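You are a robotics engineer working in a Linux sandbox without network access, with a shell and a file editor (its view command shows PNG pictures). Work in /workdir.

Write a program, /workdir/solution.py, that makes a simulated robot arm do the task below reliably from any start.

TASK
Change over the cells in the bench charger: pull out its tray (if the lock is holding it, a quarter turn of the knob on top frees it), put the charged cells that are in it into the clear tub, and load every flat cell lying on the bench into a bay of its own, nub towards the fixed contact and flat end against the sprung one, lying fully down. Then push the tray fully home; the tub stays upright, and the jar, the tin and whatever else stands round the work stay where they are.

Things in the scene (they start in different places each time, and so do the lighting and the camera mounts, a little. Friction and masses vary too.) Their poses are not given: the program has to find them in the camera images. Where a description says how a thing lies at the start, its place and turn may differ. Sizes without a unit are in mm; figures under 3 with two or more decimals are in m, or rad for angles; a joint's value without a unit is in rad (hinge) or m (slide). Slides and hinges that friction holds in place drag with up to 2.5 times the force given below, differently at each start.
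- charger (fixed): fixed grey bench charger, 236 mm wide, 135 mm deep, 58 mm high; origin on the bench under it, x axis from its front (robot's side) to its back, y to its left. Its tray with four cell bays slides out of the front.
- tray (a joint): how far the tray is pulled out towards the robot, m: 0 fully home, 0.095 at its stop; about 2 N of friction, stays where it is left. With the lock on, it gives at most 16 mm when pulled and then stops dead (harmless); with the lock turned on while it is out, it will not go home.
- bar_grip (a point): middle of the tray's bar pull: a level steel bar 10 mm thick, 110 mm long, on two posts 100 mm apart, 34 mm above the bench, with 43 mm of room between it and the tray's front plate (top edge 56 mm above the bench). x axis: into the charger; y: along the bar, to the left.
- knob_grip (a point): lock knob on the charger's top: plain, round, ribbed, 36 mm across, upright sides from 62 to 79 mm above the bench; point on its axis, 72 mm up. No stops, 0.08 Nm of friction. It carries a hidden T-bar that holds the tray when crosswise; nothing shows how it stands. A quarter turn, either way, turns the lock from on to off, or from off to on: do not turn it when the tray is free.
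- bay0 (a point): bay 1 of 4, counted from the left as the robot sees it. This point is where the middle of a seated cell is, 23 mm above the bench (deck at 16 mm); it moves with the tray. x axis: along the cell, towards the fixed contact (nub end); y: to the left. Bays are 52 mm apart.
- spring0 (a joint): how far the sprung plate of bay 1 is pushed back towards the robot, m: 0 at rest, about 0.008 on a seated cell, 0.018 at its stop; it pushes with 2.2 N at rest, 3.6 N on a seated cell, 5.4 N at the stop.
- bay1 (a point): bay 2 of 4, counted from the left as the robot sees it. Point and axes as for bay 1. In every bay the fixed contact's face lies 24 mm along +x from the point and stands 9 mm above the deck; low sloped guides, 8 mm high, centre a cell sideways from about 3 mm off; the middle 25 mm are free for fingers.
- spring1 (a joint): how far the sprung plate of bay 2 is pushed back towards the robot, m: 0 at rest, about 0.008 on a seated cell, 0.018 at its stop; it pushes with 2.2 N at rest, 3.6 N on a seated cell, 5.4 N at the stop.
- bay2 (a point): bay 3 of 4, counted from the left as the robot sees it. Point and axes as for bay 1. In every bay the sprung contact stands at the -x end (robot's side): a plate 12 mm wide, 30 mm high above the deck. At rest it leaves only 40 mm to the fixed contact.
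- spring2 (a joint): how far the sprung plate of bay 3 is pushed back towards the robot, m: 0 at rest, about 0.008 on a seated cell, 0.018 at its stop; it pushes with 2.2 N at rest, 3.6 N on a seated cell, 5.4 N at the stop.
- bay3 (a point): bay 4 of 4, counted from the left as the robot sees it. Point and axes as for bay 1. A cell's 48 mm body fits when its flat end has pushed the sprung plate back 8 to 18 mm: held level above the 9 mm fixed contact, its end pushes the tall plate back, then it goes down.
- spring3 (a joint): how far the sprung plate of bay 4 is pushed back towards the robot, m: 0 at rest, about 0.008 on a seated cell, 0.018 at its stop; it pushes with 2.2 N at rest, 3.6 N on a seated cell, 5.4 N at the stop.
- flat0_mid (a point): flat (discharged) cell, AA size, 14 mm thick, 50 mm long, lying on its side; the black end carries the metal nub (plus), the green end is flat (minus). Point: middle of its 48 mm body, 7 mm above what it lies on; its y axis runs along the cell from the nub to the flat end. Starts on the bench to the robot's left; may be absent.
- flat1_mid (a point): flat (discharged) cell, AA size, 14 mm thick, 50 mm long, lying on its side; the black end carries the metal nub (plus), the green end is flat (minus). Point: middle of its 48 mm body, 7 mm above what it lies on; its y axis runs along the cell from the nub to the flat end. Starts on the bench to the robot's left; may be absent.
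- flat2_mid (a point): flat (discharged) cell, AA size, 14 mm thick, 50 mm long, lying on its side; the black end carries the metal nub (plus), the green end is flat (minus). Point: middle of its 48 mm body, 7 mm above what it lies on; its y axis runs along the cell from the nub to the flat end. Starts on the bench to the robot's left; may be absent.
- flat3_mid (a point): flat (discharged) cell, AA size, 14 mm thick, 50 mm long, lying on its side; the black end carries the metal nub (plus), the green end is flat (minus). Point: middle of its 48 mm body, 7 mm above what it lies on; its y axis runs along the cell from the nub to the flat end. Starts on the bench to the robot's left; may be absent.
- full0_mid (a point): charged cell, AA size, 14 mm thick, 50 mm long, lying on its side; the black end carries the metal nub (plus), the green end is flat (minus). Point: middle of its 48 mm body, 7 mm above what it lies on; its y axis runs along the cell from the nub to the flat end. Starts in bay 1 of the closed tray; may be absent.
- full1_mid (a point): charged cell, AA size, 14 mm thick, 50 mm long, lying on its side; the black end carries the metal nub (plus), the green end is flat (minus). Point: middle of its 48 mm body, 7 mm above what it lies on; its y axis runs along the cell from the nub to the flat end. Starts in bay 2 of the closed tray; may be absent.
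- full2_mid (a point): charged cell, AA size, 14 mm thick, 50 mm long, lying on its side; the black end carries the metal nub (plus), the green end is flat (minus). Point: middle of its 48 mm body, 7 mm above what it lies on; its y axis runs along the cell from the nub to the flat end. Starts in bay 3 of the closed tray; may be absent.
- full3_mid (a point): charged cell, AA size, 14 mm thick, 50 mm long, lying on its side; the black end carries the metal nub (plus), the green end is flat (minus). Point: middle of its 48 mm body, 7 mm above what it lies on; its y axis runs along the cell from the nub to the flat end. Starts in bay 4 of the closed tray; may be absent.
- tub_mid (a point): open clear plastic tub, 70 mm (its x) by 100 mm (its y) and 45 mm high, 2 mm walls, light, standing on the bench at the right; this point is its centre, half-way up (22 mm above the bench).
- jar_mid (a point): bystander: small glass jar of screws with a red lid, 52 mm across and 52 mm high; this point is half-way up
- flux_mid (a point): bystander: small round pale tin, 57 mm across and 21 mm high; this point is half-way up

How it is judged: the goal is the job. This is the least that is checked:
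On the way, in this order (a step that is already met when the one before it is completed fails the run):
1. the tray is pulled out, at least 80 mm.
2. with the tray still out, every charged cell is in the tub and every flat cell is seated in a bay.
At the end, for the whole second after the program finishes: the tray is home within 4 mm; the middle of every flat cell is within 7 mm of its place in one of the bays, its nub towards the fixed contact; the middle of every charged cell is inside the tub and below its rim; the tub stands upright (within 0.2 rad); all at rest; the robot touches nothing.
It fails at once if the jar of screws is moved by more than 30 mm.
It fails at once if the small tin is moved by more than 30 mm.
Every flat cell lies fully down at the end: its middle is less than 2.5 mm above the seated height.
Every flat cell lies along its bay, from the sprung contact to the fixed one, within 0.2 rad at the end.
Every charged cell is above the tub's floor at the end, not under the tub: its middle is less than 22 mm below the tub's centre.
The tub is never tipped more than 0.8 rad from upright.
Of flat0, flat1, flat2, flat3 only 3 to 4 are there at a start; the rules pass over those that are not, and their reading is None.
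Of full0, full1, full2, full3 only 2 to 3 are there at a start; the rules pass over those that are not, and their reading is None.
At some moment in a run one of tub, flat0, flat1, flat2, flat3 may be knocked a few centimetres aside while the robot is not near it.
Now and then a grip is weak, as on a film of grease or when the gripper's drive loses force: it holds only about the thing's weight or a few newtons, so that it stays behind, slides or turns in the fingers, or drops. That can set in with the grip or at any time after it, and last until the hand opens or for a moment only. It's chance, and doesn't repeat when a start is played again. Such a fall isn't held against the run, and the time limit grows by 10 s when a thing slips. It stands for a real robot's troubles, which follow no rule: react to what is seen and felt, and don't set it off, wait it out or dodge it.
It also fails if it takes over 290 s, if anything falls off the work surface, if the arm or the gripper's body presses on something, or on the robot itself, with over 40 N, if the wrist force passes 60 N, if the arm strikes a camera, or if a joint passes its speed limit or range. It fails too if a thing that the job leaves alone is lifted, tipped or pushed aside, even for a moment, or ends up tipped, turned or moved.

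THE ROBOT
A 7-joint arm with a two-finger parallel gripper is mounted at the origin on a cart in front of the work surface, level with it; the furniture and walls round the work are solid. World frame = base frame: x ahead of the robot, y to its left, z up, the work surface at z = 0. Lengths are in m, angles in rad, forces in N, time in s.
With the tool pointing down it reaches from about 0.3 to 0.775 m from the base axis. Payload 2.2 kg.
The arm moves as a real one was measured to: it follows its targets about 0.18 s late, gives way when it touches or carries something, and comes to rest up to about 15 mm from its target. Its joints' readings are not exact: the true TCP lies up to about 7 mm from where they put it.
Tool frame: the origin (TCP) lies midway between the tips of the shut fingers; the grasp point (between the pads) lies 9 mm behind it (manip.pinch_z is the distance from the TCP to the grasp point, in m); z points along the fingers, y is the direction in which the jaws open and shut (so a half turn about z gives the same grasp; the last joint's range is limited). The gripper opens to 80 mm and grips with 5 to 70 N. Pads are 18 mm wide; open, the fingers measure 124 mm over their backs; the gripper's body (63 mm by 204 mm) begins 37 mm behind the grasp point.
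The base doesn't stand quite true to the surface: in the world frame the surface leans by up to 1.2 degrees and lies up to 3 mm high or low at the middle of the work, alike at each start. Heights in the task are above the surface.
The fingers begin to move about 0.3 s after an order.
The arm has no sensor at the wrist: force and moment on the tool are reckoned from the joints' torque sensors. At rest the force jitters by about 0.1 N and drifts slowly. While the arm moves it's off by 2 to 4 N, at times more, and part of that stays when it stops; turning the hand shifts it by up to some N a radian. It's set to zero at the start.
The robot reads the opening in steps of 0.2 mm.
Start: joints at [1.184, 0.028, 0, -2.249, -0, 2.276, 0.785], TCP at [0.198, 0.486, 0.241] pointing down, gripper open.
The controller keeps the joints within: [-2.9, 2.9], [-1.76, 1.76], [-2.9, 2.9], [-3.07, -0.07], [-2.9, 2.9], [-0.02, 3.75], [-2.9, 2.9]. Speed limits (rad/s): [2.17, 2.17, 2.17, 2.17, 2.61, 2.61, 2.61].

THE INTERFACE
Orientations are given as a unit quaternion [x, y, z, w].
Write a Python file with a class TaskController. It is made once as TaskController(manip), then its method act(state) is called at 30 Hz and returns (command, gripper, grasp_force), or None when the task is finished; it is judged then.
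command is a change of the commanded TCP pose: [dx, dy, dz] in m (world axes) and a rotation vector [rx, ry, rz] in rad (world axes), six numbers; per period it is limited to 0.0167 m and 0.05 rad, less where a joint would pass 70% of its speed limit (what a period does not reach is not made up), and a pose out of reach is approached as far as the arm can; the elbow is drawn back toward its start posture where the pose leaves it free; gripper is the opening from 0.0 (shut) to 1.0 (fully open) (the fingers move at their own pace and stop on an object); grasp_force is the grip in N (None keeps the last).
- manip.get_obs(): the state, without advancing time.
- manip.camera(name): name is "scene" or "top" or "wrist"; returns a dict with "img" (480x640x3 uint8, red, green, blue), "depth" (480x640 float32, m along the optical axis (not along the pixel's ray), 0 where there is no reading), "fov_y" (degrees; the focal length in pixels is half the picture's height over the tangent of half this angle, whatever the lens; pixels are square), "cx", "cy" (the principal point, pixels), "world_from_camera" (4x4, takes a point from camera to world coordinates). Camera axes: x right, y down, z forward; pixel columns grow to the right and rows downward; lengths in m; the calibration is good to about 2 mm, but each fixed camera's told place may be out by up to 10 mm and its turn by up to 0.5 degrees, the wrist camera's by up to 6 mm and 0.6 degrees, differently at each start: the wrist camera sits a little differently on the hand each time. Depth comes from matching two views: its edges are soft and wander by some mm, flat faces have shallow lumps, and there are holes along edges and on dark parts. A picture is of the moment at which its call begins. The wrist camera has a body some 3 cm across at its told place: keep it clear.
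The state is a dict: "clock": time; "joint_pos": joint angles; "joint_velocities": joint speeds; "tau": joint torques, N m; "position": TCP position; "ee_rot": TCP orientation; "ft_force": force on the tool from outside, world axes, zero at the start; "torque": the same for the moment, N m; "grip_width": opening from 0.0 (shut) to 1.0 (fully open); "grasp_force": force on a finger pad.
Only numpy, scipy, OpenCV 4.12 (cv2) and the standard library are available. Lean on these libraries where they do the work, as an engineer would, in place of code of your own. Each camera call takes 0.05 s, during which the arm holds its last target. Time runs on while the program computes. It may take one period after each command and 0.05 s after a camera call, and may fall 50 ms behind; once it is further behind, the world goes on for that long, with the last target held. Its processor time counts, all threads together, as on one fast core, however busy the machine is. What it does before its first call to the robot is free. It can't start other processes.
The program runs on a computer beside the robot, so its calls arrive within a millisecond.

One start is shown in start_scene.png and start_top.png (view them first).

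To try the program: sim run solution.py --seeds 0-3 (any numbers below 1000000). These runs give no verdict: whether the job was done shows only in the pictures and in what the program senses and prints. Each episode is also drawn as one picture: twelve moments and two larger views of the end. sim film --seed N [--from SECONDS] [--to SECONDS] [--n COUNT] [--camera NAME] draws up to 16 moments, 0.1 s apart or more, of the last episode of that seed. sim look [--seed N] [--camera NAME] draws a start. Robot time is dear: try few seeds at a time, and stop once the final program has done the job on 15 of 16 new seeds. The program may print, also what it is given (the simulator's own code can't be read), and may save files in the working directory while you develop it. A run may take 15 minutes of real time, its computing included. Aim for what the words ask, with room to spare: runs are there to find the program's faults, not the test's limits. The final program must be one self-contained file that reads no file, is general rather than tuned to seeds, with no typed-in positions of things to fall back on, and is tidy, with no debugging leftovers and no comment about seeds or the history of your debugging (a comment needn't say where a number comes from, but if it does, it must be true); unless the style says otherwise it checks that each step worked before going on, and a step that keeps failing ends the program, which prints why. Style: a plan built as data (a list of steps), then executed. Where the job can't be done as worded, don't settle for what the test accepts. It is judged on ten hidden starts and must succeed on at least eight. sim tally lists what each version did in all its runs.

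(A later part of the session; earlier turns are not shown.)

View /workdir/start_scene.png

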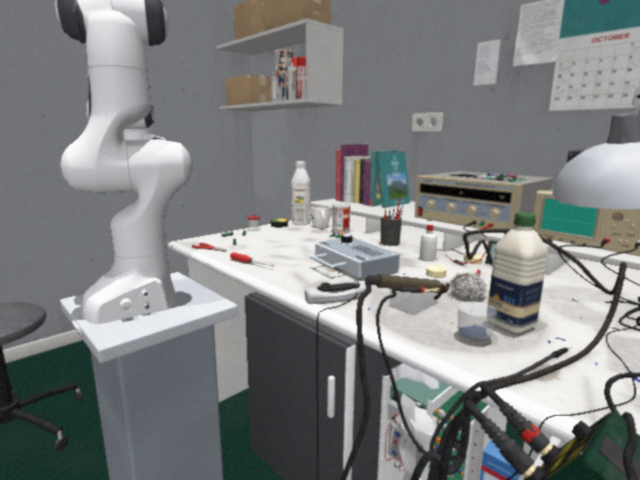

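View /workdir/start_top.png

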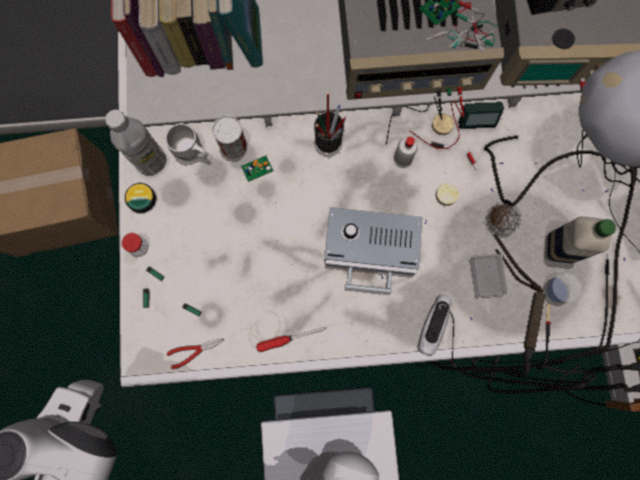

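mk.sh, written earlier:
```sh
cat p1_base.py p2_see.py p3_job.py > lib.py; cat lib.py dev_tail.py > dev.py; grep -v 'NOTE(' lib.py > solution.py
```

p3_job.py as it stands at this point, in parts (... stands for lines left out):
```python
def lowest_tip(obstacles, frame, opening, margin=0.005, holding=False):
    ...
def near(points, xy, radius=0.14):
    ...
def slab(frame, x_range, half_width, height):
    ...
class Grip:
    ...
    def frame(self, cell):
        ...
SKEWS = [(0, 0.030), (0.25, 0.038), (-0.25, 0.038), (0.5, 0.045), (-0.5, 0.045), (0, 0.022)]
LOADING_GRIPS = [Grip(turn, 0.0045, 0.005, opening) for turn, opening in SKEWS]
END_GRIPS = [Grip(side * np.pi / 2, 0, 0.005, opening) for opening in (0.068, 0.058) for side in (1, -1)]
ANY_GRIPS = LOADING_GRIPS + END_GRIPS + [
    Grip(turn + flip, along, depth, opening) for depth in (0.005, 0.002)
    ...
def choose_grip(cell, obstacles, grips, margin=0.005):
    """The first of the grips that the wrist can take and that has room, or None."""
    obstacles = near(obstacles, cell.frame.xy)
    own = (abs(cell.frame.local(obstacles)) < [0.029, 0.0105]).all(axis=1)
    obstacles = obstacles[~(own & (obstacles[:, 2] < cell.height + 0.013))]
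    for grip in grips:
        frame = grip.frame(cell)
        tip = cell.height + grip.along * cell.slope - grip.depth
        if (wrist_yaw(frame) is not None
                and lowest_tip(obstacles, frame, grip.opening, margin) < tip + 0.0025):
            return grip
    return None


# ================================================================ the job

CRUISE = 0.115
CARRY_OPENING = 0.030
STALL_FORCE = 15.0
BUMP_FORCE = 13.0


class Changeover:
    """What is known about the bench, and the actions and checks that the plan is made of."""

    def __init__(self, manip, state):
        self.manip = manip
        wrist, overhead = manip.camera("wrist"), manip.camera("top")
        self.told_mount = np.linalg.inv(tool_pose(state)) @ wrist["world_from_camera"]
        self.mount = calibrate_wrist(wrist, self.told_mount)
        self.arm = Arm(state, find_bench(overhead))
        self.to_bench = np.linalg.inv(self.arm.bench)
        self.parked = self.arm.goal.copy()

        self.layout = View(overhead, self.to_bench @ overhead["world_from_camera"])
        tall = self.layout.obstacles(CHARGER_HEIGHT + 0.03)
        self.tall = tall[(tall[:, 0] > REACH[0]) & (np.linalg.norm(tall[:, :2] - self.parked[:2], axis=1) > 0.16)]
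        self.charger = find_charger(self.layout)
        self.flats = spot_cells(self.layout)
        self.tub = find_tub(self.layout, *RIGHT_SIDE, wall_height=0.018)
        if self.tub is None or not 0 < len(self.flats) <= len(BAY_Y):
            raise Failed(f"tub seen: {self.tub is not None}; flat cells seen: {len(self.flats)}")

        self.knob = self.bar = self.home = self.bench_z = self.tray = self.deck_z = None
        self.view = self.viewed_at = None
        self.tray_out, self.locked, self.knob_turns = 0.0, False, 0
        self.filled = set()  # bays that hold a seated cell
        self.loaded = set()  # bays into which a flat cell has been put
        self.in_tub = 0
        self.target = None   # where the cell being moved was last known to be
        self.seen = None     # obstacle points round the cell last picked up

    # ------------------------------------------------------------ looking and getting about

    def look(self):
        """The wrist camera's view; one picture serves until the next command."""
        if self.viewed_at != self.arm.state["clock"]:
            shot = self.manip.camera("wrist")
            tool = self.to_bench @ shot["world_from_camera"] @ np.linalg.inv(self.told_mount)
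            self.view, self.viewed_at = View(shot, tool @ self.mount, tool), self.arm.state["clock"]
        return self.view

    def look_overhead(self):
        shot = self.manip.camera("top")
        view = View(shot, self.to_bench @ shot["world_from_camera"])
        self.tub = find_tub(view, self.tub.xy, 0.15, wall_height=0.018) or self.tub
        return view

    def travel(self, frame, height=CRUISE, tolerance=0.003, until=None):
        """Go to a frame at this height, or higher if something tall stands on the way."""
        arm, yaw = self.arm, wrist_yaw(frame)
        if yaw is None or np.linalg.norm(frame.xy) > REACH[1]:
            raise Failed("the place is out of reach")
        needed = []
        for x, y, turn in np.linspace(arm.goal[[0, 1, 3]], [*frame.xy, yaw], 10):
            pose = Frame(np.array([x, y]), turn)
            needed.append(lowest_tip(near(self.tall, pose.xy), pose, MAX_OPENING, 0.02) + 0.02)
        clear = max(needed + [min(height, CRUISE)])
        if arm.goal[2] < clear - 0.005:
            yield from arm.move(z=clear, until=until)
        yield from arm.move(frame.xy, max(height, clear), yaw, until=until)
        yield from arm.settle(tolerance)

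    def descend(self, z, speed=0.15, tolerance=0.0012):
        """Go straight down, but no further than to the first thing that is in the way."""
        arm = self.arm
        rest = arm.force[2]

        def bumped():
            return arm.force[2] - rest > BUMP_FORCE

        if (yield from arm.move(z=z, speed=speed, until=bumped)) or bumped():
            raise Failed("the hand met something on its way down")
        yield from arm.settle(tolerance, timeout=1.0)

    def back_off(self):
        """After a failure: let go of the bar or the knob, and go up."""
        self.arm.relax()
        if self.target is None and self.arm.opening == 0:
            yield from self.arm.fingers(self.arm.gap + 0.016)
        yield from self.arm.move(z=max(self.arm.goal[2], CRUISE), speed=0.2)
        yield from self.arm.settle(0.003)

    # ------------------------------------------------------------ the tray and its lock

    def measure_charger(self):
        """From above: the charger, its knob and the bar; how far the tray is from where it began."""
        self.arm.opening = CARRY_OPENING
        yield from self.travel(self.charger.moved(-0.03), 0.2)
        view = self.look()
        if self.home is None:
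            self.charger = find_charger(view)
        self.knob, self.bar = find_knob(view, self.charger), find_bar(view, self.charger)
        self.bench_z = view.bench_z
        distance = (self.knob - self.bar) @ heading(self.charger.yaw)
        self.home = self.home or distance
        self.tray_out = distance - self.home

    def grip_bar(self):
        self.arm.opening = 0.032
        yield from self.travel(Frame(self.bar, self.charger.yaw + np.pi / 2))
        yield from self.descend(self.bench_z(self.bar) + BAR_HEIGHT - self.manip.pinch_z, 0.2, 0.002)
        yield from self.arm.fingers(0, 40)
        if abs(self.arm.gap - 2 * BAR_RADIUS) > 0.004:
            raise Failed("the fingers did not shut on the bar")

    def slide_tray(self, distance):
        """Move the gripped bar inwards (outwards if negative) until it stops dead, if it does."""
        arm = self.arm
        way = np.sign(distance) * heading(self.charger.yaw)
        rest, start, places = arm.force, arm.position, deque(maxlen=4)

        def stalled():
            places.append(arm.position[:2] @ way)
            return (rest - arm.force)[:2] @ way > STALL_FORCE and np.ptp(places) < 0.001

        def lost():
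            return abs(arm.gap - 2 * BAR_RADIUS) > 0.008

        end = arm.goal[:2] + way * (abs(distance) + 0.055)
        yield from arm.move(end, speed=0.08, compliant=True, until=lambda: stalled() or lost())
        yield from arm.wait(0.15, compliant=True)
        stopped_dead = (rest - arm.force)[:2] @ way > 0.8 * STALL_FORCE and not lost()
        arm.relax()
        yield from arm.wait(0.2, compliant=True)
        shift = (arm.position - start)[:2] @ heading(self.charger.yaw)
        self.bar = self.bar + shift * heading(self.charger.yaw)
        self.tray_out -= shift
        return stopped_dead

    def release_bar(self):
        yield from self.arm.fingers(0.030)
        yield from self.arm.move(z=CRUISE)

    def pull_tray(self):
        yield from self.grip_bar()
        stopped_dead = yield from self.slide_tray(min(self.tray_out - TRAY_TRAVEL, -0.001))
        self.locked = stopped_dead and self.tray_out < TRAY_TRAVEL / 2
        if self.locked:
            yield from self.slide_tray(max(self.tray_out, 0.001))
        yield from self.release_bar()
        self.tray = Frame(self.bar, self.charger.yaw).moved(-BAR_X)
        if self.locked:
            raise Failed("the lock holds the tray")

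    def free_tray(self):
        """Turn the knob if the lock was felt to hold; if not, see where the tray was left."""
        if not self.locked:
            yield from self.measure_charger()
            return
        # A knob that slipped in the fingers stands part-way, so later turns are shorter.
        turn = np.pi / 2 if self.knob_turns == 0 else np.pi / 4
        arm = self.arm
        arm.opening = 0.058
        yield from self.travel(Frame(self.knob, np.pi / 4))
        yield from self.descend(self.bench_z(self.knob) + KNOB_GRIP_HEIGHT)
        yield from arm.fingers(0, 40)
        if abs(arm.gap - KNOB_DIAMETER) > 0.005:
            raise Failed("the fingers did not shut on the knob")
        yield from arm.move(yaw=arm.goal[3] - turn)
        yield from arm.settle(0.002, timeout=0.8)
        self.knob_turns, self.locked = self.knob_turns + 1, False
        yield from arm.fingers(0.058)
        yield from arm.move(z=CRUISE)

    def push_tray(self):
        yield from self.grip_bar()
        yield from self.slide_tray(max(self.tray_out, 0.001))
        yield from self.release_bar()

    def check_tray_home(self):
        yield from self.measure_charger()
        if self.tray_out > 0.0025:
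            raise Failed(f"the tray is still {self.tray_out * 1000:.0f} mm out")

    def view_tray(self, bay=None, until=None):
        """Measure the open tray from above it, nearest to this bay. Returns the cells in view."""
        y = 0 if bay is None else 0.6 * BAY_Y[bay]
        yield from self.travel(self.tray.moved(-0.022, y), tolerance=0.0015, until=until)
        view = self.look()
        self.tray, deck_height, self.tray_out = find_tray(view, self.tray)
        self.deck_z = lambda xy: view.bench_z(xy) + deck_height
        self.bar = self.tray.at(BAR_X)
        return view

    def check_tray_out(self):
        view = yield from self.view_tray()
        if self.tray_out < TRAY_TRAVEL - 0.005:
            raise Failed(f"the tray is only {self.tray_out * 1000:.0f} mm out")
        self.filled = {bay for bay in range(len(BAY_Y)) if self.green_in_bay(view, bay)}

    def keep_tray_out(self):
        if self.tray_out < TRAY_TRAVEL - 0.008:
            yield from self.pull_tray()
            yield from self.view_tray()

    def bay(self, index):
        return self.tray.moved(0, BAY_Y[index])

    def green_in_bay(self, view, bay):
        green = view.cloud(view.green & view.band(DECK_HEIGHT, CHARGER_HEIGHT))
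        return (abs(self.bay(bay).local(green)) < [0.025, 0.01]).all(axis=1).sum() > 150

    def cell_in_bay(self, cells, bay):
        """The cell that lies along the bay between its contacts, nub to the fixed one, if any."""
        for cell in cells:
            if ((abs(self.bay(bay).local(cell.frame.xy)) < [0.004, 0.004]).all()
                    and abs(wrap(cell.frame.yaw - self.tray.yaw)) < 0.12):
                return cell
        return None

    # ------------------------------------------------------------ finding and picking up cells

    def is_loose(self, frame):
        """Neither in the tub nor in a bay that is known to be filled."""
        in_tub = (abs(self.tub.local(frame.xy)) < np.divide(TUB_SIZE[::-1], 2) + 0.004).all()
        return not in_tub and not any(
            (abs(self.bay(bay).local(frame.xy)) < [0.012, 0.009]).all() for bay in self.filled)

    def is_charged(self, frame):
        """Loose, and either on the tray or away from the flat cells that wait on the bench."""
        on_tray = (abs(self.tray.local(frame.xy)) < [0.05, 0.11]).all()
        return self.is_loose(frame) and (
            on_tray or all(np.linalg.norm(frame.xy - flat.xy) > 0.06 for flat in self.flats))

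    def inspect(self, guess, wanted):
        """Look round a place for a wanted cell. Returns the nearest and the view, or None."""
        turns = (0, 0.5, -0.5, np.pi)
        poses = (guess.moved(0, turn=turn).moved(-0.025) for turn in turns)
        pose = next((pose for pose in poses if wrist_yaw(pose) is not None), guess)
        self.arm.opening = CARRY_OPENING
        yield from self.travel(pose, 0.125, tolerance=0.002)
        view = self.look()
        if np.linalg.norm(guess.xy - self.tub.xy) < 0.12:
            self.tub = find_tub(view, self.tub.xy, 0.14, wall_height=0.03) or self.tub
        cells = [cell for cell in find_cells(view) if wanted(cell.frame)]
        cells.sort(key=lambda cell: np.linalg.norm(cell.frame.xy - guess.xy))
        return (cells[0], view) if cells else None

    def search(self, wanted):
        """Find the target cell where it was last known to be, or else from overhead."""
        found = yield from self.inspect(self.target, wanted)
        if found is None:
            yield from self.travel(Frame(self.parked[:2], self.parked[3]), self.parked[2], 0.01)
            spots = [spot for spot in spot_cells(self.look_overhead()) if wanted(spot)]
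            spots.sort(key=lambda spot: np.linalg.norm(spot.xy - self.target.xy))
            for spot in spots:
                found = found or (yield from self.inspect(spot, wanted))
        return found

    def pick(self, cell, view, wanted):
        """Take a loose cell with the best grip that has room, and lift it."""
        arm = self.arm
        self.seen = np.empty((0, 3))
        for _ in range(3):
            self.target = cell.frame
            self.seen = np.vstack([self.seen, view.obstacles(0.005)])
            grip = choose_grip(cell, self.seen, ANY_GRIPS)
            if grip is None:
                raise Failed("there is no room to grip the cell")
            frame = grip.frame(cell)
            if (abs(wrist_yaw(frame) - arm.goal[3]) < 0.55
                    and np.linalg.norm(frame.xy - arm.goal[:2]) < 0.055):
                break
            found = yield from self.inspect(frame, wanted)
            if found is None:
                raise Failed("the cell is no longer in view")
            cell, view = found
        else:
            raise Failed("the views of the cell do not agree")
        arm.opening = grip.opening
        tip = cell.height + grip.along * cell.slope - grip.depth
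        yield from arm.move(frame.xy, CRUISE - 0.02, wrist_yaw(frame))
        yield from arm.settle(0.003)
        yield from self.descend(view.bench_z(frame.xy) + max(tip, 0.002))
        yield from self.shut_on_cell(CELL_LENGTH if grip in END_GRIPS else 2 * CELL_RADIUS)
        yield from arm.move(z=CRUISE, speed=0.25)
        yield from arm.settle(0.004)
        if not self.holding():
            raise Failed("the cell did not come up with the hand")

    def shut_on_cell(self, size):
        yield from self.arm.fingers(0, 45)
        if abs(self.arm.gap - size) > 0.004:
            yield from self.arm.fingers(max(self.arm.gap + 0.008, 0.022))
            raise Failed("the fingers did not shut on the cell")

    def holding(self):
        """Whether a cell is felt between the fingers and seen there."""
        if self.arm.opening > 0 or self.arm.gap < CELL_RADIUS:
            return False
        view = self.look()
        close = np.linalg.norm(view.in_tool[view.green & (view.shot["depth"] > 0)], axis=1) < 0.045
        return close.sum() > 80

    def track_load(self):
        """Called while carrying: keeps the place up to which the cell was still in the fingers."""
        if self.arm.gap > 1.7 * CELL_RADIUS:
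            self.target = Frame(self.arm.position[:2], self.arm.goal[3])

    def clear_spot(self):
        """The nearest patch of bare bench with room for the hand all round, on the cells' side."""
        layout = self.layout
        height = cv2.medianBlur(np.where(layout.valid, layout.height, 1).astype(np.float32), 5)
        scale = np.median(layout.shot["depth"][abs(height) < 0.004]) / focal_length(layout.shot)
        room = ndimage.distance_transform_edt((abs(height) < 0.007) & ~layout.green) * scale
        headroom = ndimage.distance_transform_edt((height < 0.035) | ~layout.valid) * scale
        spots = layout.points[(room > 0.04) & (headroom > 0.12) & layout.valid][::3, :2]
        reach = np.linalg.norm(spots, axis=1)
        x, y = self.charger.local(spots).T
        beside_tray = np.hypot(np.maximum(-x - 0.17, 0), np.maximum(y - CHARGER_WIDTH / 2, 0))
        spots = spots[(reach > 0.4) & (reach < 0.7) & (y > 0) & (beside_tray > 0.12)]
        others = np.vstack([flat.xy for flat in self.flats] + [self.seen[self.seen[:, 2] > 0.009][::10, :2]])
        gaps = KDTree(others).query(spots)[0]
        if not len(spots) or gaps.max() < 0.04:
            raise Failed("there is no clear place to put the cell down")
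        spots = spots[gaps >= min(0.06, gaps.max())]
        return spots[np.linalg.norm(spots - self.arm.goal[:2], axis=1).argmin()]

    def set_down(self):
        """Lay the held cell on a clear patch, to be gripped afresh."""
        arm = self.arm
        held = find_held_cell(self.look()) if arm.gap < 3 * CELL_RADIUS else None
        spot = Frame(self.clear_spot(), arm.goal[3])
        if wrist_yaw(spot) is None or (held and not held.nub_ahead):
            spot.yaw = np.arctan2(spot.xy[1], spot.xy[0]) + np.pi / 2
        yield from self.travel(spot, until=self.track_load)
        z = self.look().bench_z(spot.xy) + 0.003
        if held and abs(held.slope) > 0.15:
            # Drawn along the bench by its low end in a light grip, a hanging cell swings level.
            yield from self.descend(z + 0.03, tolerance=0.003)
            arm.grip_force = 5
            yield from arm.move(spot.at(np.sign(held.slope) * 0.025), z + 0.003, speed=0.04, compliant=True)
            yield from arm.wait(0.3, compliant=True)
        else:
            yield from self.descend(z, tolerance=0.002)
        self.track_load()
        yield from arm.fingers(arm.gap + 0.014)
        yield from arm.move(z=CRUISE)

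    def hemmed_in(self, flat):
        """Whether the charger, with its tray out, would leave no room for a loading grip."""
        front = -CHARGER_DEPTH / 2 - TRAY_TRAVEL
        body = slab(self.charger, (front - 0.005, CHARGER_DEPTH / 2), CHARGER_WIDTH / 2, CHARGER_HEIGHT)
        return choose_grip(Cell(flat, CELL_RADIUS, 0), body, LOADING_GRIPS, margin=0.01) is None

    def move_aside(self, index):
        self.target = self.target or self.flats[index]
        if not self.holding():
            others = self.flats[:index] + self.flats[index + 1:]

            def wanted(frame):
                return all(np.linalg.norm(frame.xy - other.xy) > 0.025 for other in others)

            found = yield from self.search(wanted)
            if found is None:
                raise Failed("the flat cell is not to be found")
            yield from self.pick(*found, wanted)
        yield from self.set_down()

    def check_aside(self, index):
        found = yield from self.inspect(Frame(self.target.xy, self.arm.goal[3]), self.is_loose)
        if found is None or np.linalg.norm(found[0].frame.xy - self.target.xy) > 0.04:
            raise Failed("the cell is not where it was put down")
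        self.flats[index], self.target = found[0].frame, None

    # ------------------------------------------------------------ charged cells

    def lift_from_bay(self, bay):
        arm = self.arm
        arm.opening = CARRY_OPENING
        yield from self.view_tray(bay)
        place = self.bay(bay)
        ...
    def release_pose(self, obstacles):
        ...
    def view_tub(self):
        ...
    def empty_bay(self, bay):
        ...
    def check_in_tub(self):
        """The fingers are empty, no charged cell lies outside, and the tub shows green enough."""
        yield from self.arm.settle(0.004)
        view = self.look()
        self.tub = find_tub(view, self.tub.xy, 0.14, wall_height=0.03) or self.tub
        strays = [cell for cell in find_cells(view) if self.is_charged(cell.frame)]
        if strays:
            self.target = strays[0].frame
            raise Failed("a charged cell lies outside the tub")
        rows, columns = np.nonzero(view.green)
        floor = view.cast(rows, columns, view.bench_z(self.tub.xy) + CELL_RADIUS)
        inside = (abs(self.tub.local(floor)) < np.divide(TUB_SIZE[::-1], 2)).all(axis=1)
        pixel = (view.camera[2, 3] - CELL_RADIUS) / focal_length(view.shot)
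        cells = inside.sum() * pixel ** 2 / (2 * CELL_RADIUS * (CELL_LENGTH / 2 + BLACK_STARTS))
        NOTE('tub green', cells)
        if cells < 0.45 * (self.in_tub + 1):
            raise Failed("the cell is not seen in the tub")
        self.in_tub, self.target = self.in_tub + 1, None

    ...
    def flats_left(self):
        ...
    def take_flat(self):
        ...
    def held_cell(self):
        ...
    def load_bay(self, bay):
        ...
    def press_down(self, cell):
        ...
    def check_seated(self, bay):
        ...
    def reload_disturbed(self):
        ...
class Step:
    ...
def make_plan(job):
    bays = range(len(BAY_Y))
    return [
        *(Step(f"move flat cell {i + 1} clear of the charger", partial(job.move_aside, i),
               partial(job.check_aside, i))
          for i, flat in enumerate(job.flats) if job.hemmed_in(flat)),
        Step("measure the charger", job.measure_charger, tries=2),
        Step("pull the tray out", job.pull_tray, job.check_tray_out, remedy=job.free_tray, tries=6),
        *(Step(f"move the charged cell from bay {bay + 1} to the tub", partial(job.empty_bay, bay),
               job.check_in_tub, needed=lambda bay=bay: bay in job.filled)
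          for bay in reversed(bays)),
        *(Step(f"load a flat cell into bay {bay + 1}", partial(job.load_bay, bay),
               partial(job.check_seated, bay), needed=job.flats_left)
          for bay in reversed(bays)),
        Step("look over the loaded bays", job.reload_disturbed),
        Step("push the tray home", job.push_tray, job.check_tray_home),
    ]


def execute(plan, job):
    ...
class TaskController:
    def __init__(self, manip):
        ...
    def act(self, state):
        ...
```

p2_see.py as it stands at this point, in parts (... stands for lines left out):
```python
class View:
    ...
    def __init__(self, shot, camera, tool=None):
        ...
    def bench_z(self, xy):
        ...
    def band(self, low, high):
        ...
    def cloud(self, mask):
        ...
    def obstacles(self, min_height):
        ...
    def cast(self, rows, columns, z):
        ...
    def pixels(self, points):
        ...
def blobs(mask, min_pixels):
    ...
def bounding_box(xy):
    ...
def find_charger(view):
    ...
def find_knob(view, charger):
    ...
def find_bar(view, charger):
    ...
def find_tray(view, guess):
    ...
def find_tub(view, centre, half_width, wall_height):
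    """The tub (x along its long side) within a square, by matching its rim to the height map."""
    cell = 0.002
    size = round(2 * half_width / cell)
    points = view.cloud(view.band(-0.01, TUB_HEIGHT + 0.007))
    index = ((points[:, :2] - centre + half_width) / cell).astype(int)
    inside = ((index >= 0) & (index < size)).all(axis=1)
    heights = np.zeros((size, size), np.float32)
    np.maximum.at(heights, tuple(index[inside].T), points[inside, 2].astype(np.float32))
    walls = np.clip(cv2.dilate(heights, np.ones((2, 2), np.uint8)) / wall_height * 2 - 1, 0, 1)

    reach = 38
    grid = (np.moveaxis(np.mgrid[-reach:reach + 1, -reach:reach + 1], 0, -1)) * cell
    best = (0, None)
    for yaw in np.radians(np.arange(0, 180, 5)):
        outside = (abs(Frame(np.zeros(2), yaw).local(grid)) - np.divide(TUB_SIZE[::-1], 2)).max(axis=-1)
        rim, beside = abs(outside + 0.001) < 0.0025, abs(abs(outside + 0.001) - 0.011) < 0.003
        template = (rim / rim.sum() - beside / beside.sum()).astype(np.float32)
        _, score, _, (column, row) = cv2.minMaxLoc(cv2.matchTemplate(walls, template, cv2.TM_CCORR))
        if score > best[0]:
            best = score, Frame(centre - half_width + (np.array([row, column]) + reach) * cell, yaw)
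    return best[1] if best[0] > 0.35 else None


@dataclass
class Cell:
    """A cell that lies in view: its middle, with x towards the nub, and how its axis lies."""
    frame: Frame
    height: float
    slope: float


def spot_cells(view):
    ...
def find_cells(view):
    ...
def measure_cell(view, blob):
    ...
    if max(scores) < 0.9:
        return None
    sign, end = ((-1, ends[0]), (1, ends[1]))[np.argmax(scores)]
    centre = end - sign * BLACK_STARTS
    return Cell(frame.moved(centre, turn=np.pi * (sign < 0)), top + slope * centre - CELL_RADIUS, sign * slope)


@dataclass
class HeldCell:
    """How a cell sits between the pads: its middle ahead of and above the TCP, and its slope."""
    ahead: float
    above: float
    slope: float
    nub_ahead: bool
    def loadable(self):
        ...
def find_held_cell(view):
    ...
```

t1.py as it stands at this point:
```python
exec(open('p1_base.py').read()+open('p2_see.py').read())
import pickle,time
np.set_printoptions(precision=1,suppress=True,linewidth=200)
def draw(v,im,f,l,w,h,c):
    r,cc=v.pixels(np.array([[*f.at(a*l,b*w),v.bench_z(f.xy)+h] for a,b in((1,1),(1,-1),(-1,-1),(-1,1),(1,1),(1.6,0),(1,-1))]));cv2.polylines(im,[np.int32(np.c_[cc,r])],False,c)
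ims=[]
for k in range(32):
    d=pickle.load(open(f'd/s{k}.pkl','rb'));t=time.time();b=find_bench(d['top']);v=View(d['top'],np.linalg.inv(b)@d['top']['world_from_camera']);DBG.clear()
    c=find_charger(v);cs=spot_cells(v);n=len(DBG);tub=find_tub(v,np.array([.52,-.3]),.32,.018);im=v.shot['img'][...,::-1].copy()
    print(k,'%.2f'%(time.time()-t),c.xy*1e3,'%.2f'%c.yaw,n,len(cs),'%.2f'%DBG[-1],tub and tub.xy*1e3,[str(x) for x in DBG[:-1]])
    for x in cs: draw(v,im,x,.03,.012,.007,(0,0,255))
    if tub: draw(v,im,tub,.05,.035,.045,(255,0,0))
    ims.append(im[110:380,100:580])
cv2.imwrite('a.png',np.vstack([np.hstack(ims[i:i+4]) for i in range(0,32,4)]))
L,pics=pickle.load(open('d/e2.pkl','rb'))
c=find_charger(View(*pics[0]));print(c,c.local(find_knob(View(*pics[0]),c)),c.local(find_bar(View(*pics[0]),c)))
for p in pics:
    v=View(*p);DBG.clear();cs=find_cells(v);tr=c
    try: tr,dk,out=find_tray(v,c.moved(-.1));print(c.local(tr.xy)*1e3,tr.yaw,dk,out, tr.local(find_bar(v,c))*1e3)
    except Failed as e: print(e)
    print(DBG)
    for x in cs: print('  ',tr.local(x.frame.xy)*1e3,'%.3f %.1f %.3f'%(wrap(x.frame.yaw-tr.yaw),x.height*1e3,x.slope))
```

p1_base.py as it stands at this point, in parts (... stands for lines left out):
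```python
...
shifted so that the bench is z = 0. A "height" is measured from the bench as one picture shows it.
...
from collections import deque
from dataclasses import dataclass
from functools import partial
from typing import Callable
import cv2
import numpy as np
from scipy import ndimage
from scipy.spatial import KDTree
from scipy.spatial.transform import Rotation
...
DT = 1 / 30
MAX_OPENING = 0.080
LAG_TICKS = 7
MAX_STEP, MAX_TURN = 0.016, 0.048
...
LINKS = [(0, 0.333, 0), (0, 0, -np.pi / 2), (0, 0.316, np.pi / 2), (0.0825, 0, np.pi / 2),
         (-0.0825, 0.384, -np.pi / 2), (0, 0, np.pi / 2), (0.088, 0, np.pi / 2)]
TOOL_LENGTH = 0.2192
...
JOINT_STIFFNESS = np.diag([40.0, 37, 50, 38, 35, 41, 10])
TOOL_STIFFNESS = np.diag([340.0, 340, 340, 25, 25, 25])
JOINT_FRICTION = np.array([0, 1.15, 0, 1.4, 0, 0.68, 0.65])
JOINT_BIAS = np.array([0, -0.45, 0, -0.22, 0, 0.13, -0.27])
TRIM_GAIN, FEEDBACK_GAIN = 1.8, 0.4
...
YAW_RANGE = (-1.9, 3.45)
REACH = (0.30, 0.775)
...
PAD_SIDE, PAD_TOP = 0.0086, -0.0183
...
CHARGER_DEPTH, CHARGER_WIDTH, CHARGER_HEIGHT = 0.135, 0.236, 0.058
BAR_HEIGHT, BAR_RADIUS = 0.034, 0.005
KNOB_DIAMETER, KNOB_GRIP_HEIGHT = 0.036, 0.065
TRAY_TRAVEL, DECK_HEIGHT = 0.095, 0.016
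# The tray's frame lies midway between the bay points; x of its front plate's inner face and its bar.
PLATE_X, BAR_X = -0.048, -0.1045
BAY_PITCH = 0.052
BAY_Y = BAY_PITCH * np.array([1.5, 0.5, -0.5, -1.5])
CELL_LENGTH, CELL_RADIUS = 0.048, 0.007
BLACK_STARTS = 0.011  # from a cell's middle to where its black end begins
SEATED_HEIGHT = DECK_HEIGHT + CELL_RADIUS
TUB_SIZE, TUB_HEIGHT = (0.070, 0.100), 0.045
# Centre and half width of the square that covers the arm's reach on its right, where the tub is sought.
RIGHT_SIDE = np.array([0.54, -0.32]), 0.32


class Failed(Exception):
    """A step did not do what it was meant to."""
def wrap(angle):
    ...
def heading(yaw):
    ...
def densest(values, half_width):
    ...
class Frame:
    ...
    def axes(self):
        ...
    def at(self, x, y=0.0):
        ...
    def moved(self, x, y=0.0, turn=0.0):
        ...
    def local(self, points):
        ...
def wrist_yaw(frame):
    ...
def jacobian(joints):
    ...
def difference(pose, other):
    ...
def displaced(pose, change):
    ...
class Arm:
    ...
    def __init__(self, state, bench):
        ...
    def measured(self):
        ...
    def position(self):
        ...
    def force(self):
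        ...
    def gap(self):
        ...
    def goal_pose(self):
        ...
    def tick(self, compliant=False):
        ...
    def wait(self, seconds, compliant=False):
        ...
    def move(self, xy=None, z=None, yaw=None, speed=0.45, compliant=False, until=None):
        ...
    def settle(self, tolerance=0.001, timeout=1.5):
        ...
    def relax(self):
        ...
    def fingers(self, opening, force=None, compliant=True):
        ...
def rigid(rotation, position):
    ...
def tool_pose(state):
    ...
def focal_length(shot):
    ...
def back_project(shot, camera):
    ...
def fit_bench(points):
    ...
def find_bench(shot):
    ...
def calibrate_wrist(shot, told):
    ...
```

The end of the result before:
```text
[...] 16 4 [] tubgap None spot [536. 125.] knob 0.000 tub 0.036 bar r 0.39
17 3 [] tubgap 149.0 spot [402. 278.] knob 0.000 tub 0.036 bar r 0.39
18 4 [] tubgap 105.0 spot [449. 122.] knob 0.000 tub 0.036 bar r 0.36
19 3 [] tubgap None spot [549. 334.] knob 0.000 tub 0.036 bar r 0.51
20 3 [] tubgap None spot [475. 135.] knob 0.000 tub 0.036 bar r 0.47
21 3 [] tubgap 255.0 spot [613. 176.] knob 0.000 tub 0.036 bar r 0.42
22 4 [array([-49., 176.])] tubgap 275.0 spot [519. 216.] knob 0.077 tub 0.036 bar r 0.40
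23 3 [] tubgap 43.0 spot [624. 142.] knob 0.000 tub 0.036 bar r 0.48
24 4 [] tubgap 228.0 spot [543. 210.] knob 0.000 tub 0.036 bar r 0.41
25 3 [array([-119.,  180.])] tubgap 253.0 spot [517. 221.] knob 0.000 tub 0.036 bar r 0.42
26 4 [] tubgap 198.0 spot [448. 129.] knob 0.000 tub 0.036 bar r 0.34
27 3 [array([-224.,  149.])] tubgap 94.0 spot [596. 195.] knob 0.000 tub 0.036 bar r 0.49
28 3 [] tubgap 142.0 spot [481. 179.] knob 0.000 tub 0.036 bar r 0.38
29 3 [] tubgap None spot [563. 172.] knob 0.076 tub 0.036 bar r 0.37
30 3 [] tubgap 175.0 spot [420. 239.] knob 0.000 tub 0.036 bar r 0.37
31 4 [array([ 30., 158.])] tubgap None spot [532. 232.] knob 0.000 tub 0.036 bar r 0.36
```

```bash
cd /workdir; python3 - <<'E'
s=open('p3_job.py').read()
def rep(a,b,n=1):
    global s
    assert s.count(a)>=1,a
    s=s.replace(a,b)
rep('''    def hemmed_in(self, flat):''','''    # ------------------------------------------------------------ making room for the tray

    def hemmed_in(self, flat):''')
rep('''        front = -CHARGER_DEPTH / 2 - TRAY_TRAVEL
        body = slab(self.charger, (front - 0.005, CHARGER_DEPTH / 2), CHARGER_WIDTH / 2, CHARGER_HEIGHT)
        return choose_grip(Cell(flat, CELL_RADIUS, 0), body, LOADING_GRIPS, margin=0.01) is None
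''','''        return choose_grip(Cell(flat, CELL_RADIUS, 0), open_charger(self.charger), LOADING_GRIPS, 0.008) is None
''')
a=s.index("def slab(");b=s.index("@dataclass\nclass Grip")
s=s[:a]+'''def open_charger(charger):
    """Obstacle points that stand for the charger and its tray, pulled out."""
    x, y = np.meshgrid(np.arange(-CHARGER_DEPTH / 2 - TRAY_TRAVEL - 0.005, CHARGER_DEPTH / 2, 0.003),
                       np.arange(-CHARGER_WIDTH / 2, CHARGER_WIDTH / 2, 0.003))
    xy = charger.xy + np.c_[x.ravel(), y.ravel()] @ charger.axes()
    return np.c_[xy, np.full(len(xy), CHARGER_HEIGHT)]


def within_tub(tub, points, margin=0.0):
    return (abs(tub.local(points)) < np.divide(TUB_SIZE, 2) + margin).all(axis=-1)


'''+s[b:]
rep('''        in_tub = (abs(self.tub.local(frame.xy)) < np.divide(TUB_SIZE[::-1], 2) + 0.004).all()
        return not in_tub and not any(''','''        return not within_tub(self.tub, frame.xy, 0.004) and not any(''')
rep('''        inside = (abs(self.tub.local(floor)) < np.divide(TUB_SIZE[::-1], 2)).all(axis=1)
''','')
rep("cells = inside.sum() * pixel ** 2 / (2 * CELL_RADIUS * (CELL_LENGTH / 2 + BLACK_STARTS))","area = within_tub(self.tub, floor).sum() * pixel ** 2\n        cells = area / (2 * CELL_RADIUS * (CELL_LENGTH / 2 + BLACK_STARTS))")
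rep('''    # ------------------------------------------------------------ charged cells
''','''    def tub_in_the_way(self):
        return within_tub(self.tub, open_charger(self.charger), 0.003).any()

    def move_tub(self):
        """Pinch a wall and carry the tub, just off the bench, the shortest way out of the tray's path."""
        arm, tip = self.arm, TUB_HEIGHT - 0.016
        arm.opening = CARRY_OPENING
        view = yield from self.view_tub()
        tub = self.tub
        if not self.tub_in_the_way():
            return
        close, wide = view.obstacles(0.007), self.layout.obstacles(0.015)
        obstacles = near(np.vstack([close[~within_tub(tub, close, 0.006)][::4],
                                    wide[~within_tub(tub, wide, 0.03)]]), tub.xy, 0.25)
        path = near(open_charger(self.charger), tub.xy, 0.2)
        walls = [tub.moved(side * TUB_SIZE[0] / 2, 0, turn) for side in (1, -1) for turn in (np.pi / 2, -np.pi / 2)]
        walls += [tub.moved(0, side * TUB_SIZE[1] / 2, turn) for side in (1, -1) for turn in (0, np.pi)]
        walls = [wall for wall in walls if wrist_yaw(wall) is not None]
        walls.sort(key=lambda wall: abs(wrist_yaw(wall) - arm.goal[3]))

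        def fits(shift):
            def blocked(points, share, margin):
                return within_tub(Frame(tub.xy + share * shift, tub.yaw), points, margin).sum() > 3
            return not (blocked(path, 1, 0.012) or blocked(obstacles, 1, 0.01)
                        or blocked(obstacles, 0.33, 0.003) or blocked(obstacles, 0.66, 0.003))

        shifts = (distance * heading(way) for distance in np.arange(0.02, 0.125, 0.01)
                  for way in np.arange(24) * np.pi / 12)
        moves = ((wall, shift) for shift in filter(fits, shifts) for wall in walls if all(
            lowest_tip(obstacles, Frame(wall.xy + share * shift, wall.yaw), CARRY_OPENING) < tip
            for share in (0, 0.5, 1)))
        wall, shift = next(moves, (None, None))
        if wall is None:
            raise Failed("there is no clear place for the tub")
        NOTE('tub shift',shift*1e3)
        z = view.bench_z(wall.xy) + tip
        yield from self.travel(wall)
        yield from self.descend(z, tolerance=0.002)
        yield from arm.fingers(0, 25)
        yield from arm.move(z=z + 0.005)
        yield from arm.move(wall.xy + shift, speed=0.08)
        yield from arm.move(z=z)
        yield from arm.settle(0.002)
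        yield from arm.fingers(CARRY_OPENING)
        yield from arm.move(z=CRUISE)
        self.tub = Frame(tub.xy + shift, tub.yaw)

    def check_tub_clear(self):
        yield from self.view_tub()
        if self.tub_in_the_way():
            raise Failed("the tub is still in the tray's path")

    # ------------------------------------------------------------ charged cells
''')
rep('''        Step("pull the tray out"''','''        *([Step("move the tub clear of the tray", job.move_tub, job.check_tub_clear)]
          if job.tub_in_the_way() else []),
        Step("pull the tray out"''')
open('p3_job.py','w').write(s)
s=open('p1_base.py').read();rep("TUB_SIZE, TUB_HEIGHT = (0.070, 0.100)","TUB_SIZE, TUB_HEIGHT = (0.100, 0.070)");open('p1_base.py','w').write(s)
s=open('p2_see.py').read();rep("TUB_SIZE[::-1]","TUB_SIZE");open('p2_see.py','w').write(s)
E
sh mk.sh; time sim run dev.py --seeds 0,9,15,26
```

```text
seed 0: ran (136.17 s, 0.2 s of it while the program computed)
  peaks (forces smoothed over 0.04 s; joint_speed as a share of its limit): {'wrist_N': 18.7, 'joint_speed': 0.54}
  printed:
          0.0 choose_grip Grip(turn=0, along=0.0045, depth=0.005, opening=0.03)
          0.0 choose_grip None
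          0.0 choose_grip Grip(turn=0, along=0.0045, depth=0.005, opening=0.03)
          0.0 choose_grip Grip(turn=0, along=0.0045, depth=0.005, opening=0.03)
          2.3 choose_grip Grip(turn=0, along=0.0045, depth=0.005, opening=0.03)
          7.2 find_held_cell -6.3 3.8 0.021 True
     12.4 s  done: move flat cell 2 clear of the charger
     14.2 s  done: measure the charger
     24.9 s  done: pull the tray out
          33.3 release 0.036 [0. 0.] -1.571
          37.1 tub green 0.823
     37.1 s  done: move the charged cell from bay 3 to the tub
          46.7 release 0.041 [-0.01 -0.  ] -1.047
          50.5 tub green 1.758
     50.5 s  done: move the charged cell from bay 1 to the tub
          53.0 choose_grip Grip(turn=0, along=0.0045, depth=0.005, opening=0.03)
          57.0 find_held_cell -6.3 4.9 0.016 True
          58.6 find_held_cell -6.0 4.9 0.017 True
          64.0 find_held_cell -6.2 5.0 0.014 True
          68.7 seated [0.52 0.12] 0.591 0.004
     68.7 s  done: load a flat cell into bay 4
          70.8 choose_grip Grip(turn=0, along=0.0045, depth=0.005, opening=0.03)
          75.3 find_held_cell -6.8 3.7 0.011 True
          77.0 find_held_cell -6.7 3.8 0.016 True
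          82.2 find_held_cell -6.9 3.8 0.014 True
          86.8 seated [ 0.32 -0.51] 0.295 -0.01
     86.8 s  done: load a flat cell into bay 3
          88.4 choose_grip Grip(turn=0, along=0.0045, depth=0.005, opening=0.03)
          93.1 find_held_cell -6.5 3.8 0.016 True
          94.9 find_held_cell -6.4 3.8 0.014 True
          100.2 find_held_cell -6.4 3.8 0.013 True
          104.8 seated [ 0.86 -1.06] -0.024 -0.004
    104.8 s  done: load a flat cell into bay 2
          106.7 choose_grip Grip(turn=0.25, along=0.0045, depth=0.005, opening=0.038)
          111.3 find_held_cell -6.3 3.4 0.023 True
          113.1 find_held_cell -6.3 3.5 0.020 True
          118.3 find_held_cell -6.1 3.5 0.019 True
          123.0 seated [ 0.73 -0.59] -0.077 0.0
    123.0 s  done: load a flat cell into bay 1
    124.1 s  done: look over the loaded bays
    134.6 s  done: push the tray home
    d/r000_730.pkl out 0.4
seed 9: ran (127.03 s, 0.17 s of it while the program computed)
  peaks (forces smoothed over 0.04 s; joint_speed as a share of its limit): {'wrist_N': 17.51, 'joint_speed': 0.56}
  printed:
          0.0 choose_grip Grip(turn=0, along=0.0045, depth=0.005, opening=0.03)
          0.0 choose_grip Grip(turn=0, along=0.0045, depth=0.005, opening=0.03)
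          0.0 choose_grip Grip(turn=0, along=0.0045, depth=0.005, opening=0.03)
          0.0 choose_grip Grip(turn=0, along=0.0045, depth=0.005, opening=0.03)
      2.7 s  done: measure the charger
     13.3 s  done: pull the tray out
          21.7 release 0.036 [0. 0.] -2.094
          25.4 tub green 0.803
     25.4 s  done: move the charged cell from bay 2 to the tub
          34.7 release 0.04 [0.01 0.  ] -2.094
          38.4 tub green 1.658
     38.4 s  done: move the charged cell from bay 1 to the tub
          40.8 choose_grip Grip(turn=0, along=0.0045, depth=0.005, opening=0.03)
          45.5 find_held_cell -3.7 4.7 0.010 True
          47.1 find_held_cell -3.4 4.8 0.010 True
          52.5 find_held_cell -3.5 4.8 0.008 True
          57.2 seated [ 0.4  -0.22] 0.051 0.002
     57.2 s  done: load a flat cell into bay 4
          59.2 choose_grip Grip(turn=0, along=0.0045, depth=0.005, opening=0.03)
          63.8 find_held_cell -8.4 5.0 0.020 True
          66.0 find_held_cell -8.2 4.9 0.019 True
          71.2 find_held_cell -8.2 5.0 0.022 True
          76.1 seated [ 0.55 -0.88] -0.017 -0.011
     76.1 s  done: load a flat cell into bay 3
          78.2 choose_grip Grip(turn=0.25, along=0.0045, depth=0.005, opening=0.038)
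          82.8 find_held_cell -6.3 3.3 0.027 True
          84.5 find_held_cell -6.1 3.4 0.027 True
          89.7 find_held_cell -6.2 3.4 0.020 True
          94.2 seated [ 0.53 -0.57] -0.036 0.001
     94.2 s  done: load a flat cell into bay 2
          97.0 choose_grip Grip(turn=0, along=0.0045, depth=0.005, opening=0.03)
          101.6 find_held_cell -5.9 3.3 0.020 True
          104.1 find_held_cell -5.9 3.4 0.021 True
          109.3 find_held_cell -5.9 3.4 0.014 True
          114.0 seated [ 0.22 -1.76] 0.021 -0.003
    114.0 s  done: load a flat cell into bay 1
    114.9 s  done: look over the loaded bays
    125.5 s  done: push the tray home
    d/r001_729.pkl out 0.0
seed 15: ran (208.36 s, 0.54 s of it while the program computed)
  peaks (forces smoothed over 0.04 s; joint_speed as a share of its limit): {'wrist_N': 20.65, 'joint_speed': 0.58}
  printed:
          0.0 choose_grip None
          0.0 choose_grip None
          0.0 choose_grip None
          0.0 choose_grip Grip(turn=0, along=0.0045, depth=0.005, opening=0.03)
          3.0 choose_grip Grip(turn=0, along=0.0045, depth=0.005, opening=0.03)
          7.6 find_held_cell -6.0 4.7 0.018 True
     12.8 s  done: move flat cell 1 clear of the charger
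          14.4 choose_grip Grip(turn=-0.5, along=0.0045, depth=0.005, opening=0.045)
          19.1 find_held_cell -4.1 5.1 0.016 True
     24.2 s  done: move flat cell 2 clear of the charger
          25.7 choose_grip Grip(turn=0, along=0.0045, depth=0.005, opening=0.03)
          30.2 find_held_cell -4.9 4.8 0.016 True
     35.8 s  done: move flat cell 3 clear of the charger
     37.6 s  done: measure the charger
     46.1 s  pull the tray out, try 1: the lock holds the tray
     66.8 s  done: pull the tray out
     73.9 s  move the charged cell from bay 4 to the tub, try 1: the cell did not come out of its bay
          84.3 release 0.036 [0. 0.] -1.571
          88.5 tub green 0.825
     88.5 s  done: move the charged cell from bay 4 to the tub
          99.4 release 0.04 [-0.02  0.  ] -1.571
          103.4 tub green 1.681
    103.4 s  done: move the charged cell from bay 3 to the tub
          114.7 release 0.041 [ 0.02 -0.  ] -1.571
          118.7 tub green 2.496
    118.7 s  done: move the charged cell from bay 1 to the tub
          122.1 choose_grip Grip(turn=0, along=0.0045, depth=0.005, opening=0.03)
          126.6 find_held_cell -6.5 4.5 0.005 True
          128.4 find_held_cell -6.5 4.5 0.005 True
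          133.6 find_held_cell -6.3 4.5 0.003 True
          138.3 seated [ 0.98 -0.54] 0.604 0.005
    138.3 s  done: load a flat cell into bay 4
          140.2 choose_grip Grip(turn=0, along=0.0045, depth=0.005, opening=0.03)
          141.8 choose_grip Grip(turn=0, along=0.0045, depth=0.005, opening=0.03)
          146.3 find_held_cell -4.7 4.6 0.018 True
          148.3 find_held_cell -4.9 4.6 0.013 True
          153.5 find_held_cell -4.7 4.6 0.015 True
          158.4 seated [ 0.71 -0.48] 0.151 0.0
    158.4 s  done: load a flat cell into bay 3
          160.4 choose_grip Grip(turn=0, along=0.0045, depth=0.005, opening=0.03)
          165.0 find_held_cell -4.1 4.6 0.007 True
          167.0 find_held_cell -4.2 4.6 0.004 True
          172.2 find_held_cell -4.1 4.6 0.003 True
          176.8 seated [ 1.13 -0.29] 0.087 -0.015
    176.8 s  done: load a flat cell into bay 2
          178.6 choose_grip Grip(turn=0, along=0.0045, depth=0.005, opening=0.03)
          182.8 find_held_cell -5.3 4.8 0.020 True
          184.7 find_held_cell -5.4 4.8 0.019 True
          189.8 find_held_cell -5.4 4.9 0.017 True
          194.8 seated [ 0.82 -0.92] 0.096 0.005
    194.8 s  done: load a flat cell into bay 1
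    196.1 s  done: look over the loaded bays
    206.6 s  done: push the tray home
    d/r003_734.pkl out -0.2
seed 26: ran (139.92 s, 0.38 s of it while the program computed)
  peaks (forces smoothed over 0.04 s; joint_speed as a share of its limit): {'wrist_N': 23.58, 'joint_speed': 0.57}
  printed:
          0.0 choose_grip Grip(turn=0, along=0.0045, depth=0.005, opening=0.03)
          0.0 choose_grip Grip(turn=0, along=0.0045, depth=0.005, opening=0.03)
          0.0 choose_grip Grip(turn=0, along=0.0045, depth=0.005, opening=0.03)
          0.0 choose_grip Grip(turn=0, along=0.0045, depth=0.005, opening=0.03)
      2.8 s  done: measure the charger
     13.3 s  done: pull the tray out
          21.8 release 0.07 [0.02 0.  ] -2.618
          25.7 tub green 0.844
     25.7 s  done: move the charged cell from bay 2 to the tub
          35.4 release 0.071 [0.02 0.  ] -2.618
          39.1 tub green 1.417
     39.1 s  done: move the charged cell from bay 1 to the tub
          42.1 choose_grip Grip(turn=0, along=0.0045, depth=0.005, opening=0.03)
          46.9 find_held_cell -5.6 5.3 0.015 True
          49.0 find_held_cell -5.7 5.4 0.016 True
          54.6 find_held_cell -5.8 5.4 0.016 True
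          59.2 seated [ 0.98 -0.62] 0.099 -0.007
     59.2 s  done: load a flat cell into bay 4
          62.2 choose_grip Grip(turn=0, along=0.0045, depth=0.005, opening=0.03)
          66.9 find_held_cell -4.8 4.1 0.015 True
          69.7 find_held_cell -4.6 4.2 0.018 True
          74.9 find_held_cell -4.8 4.2 0.010 True
          79.5 seated [ 0.9  -0.71] 0.096 -0.003
     79.5 s  done: load a flat cell into bay 3
          81.6 choose_grip Grip(turn=0, along=0.0045, depth=0.005, opening=0.03)
          86.3 find_held_cell -5.6 4.5 0.016 True
          88.3 find_held_cell -6.0 4.5 0.015 True
          93.8 find_held_cell -3.8 4.3 0.010 True
     94.5 s  load a flat cell into bay 2, try 1: the spring pushed the cell through the fingers
          96.1 find_held_cell -4.0 4.2 0.013 True
          97.5 find_held_cell -3.9 4.2 0.015 True
          102.8 find_held_cell -3.8 4.3 0.012 True
          107.5 seated [ 0.85 -1.18] 0.113 -0.005
    107.5 s  done: load a flat cell into bay 2
          109.7 choose_grip Grip(turn=-0.5, along=0.0045, depth=0.005, opening=0.045)
          114.5 find_held_cell -5.0 4.2 0.019 True
          116.5 find_held_cell -5.0 4.3 0.021 True
          121.8 find_held_cell -5.3 4.4 0.016 True
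          126.5 seated [ 1.17 -1.43] 0.069 0.001
    126.5 s  done: load a flat cell into bay 1
    127.6 s  done: look over the loaded bays
    138.2 s  done: push the tray home
    d/r002_732.pkl out 0.5
seed 0 drawn, picture: /workdir/pics/film_42_0.png
seed 9 drawn, picture: /workdir/pics/film_42_9.png
seed 15 drawn, picture: /workdir/pics/film_42_15.png
seed 26 drawn, picture: /workdir/pics/film_42_26.png
4 run

real	10m34.470s
user	0m0.068s
sys	0m0.017s
```

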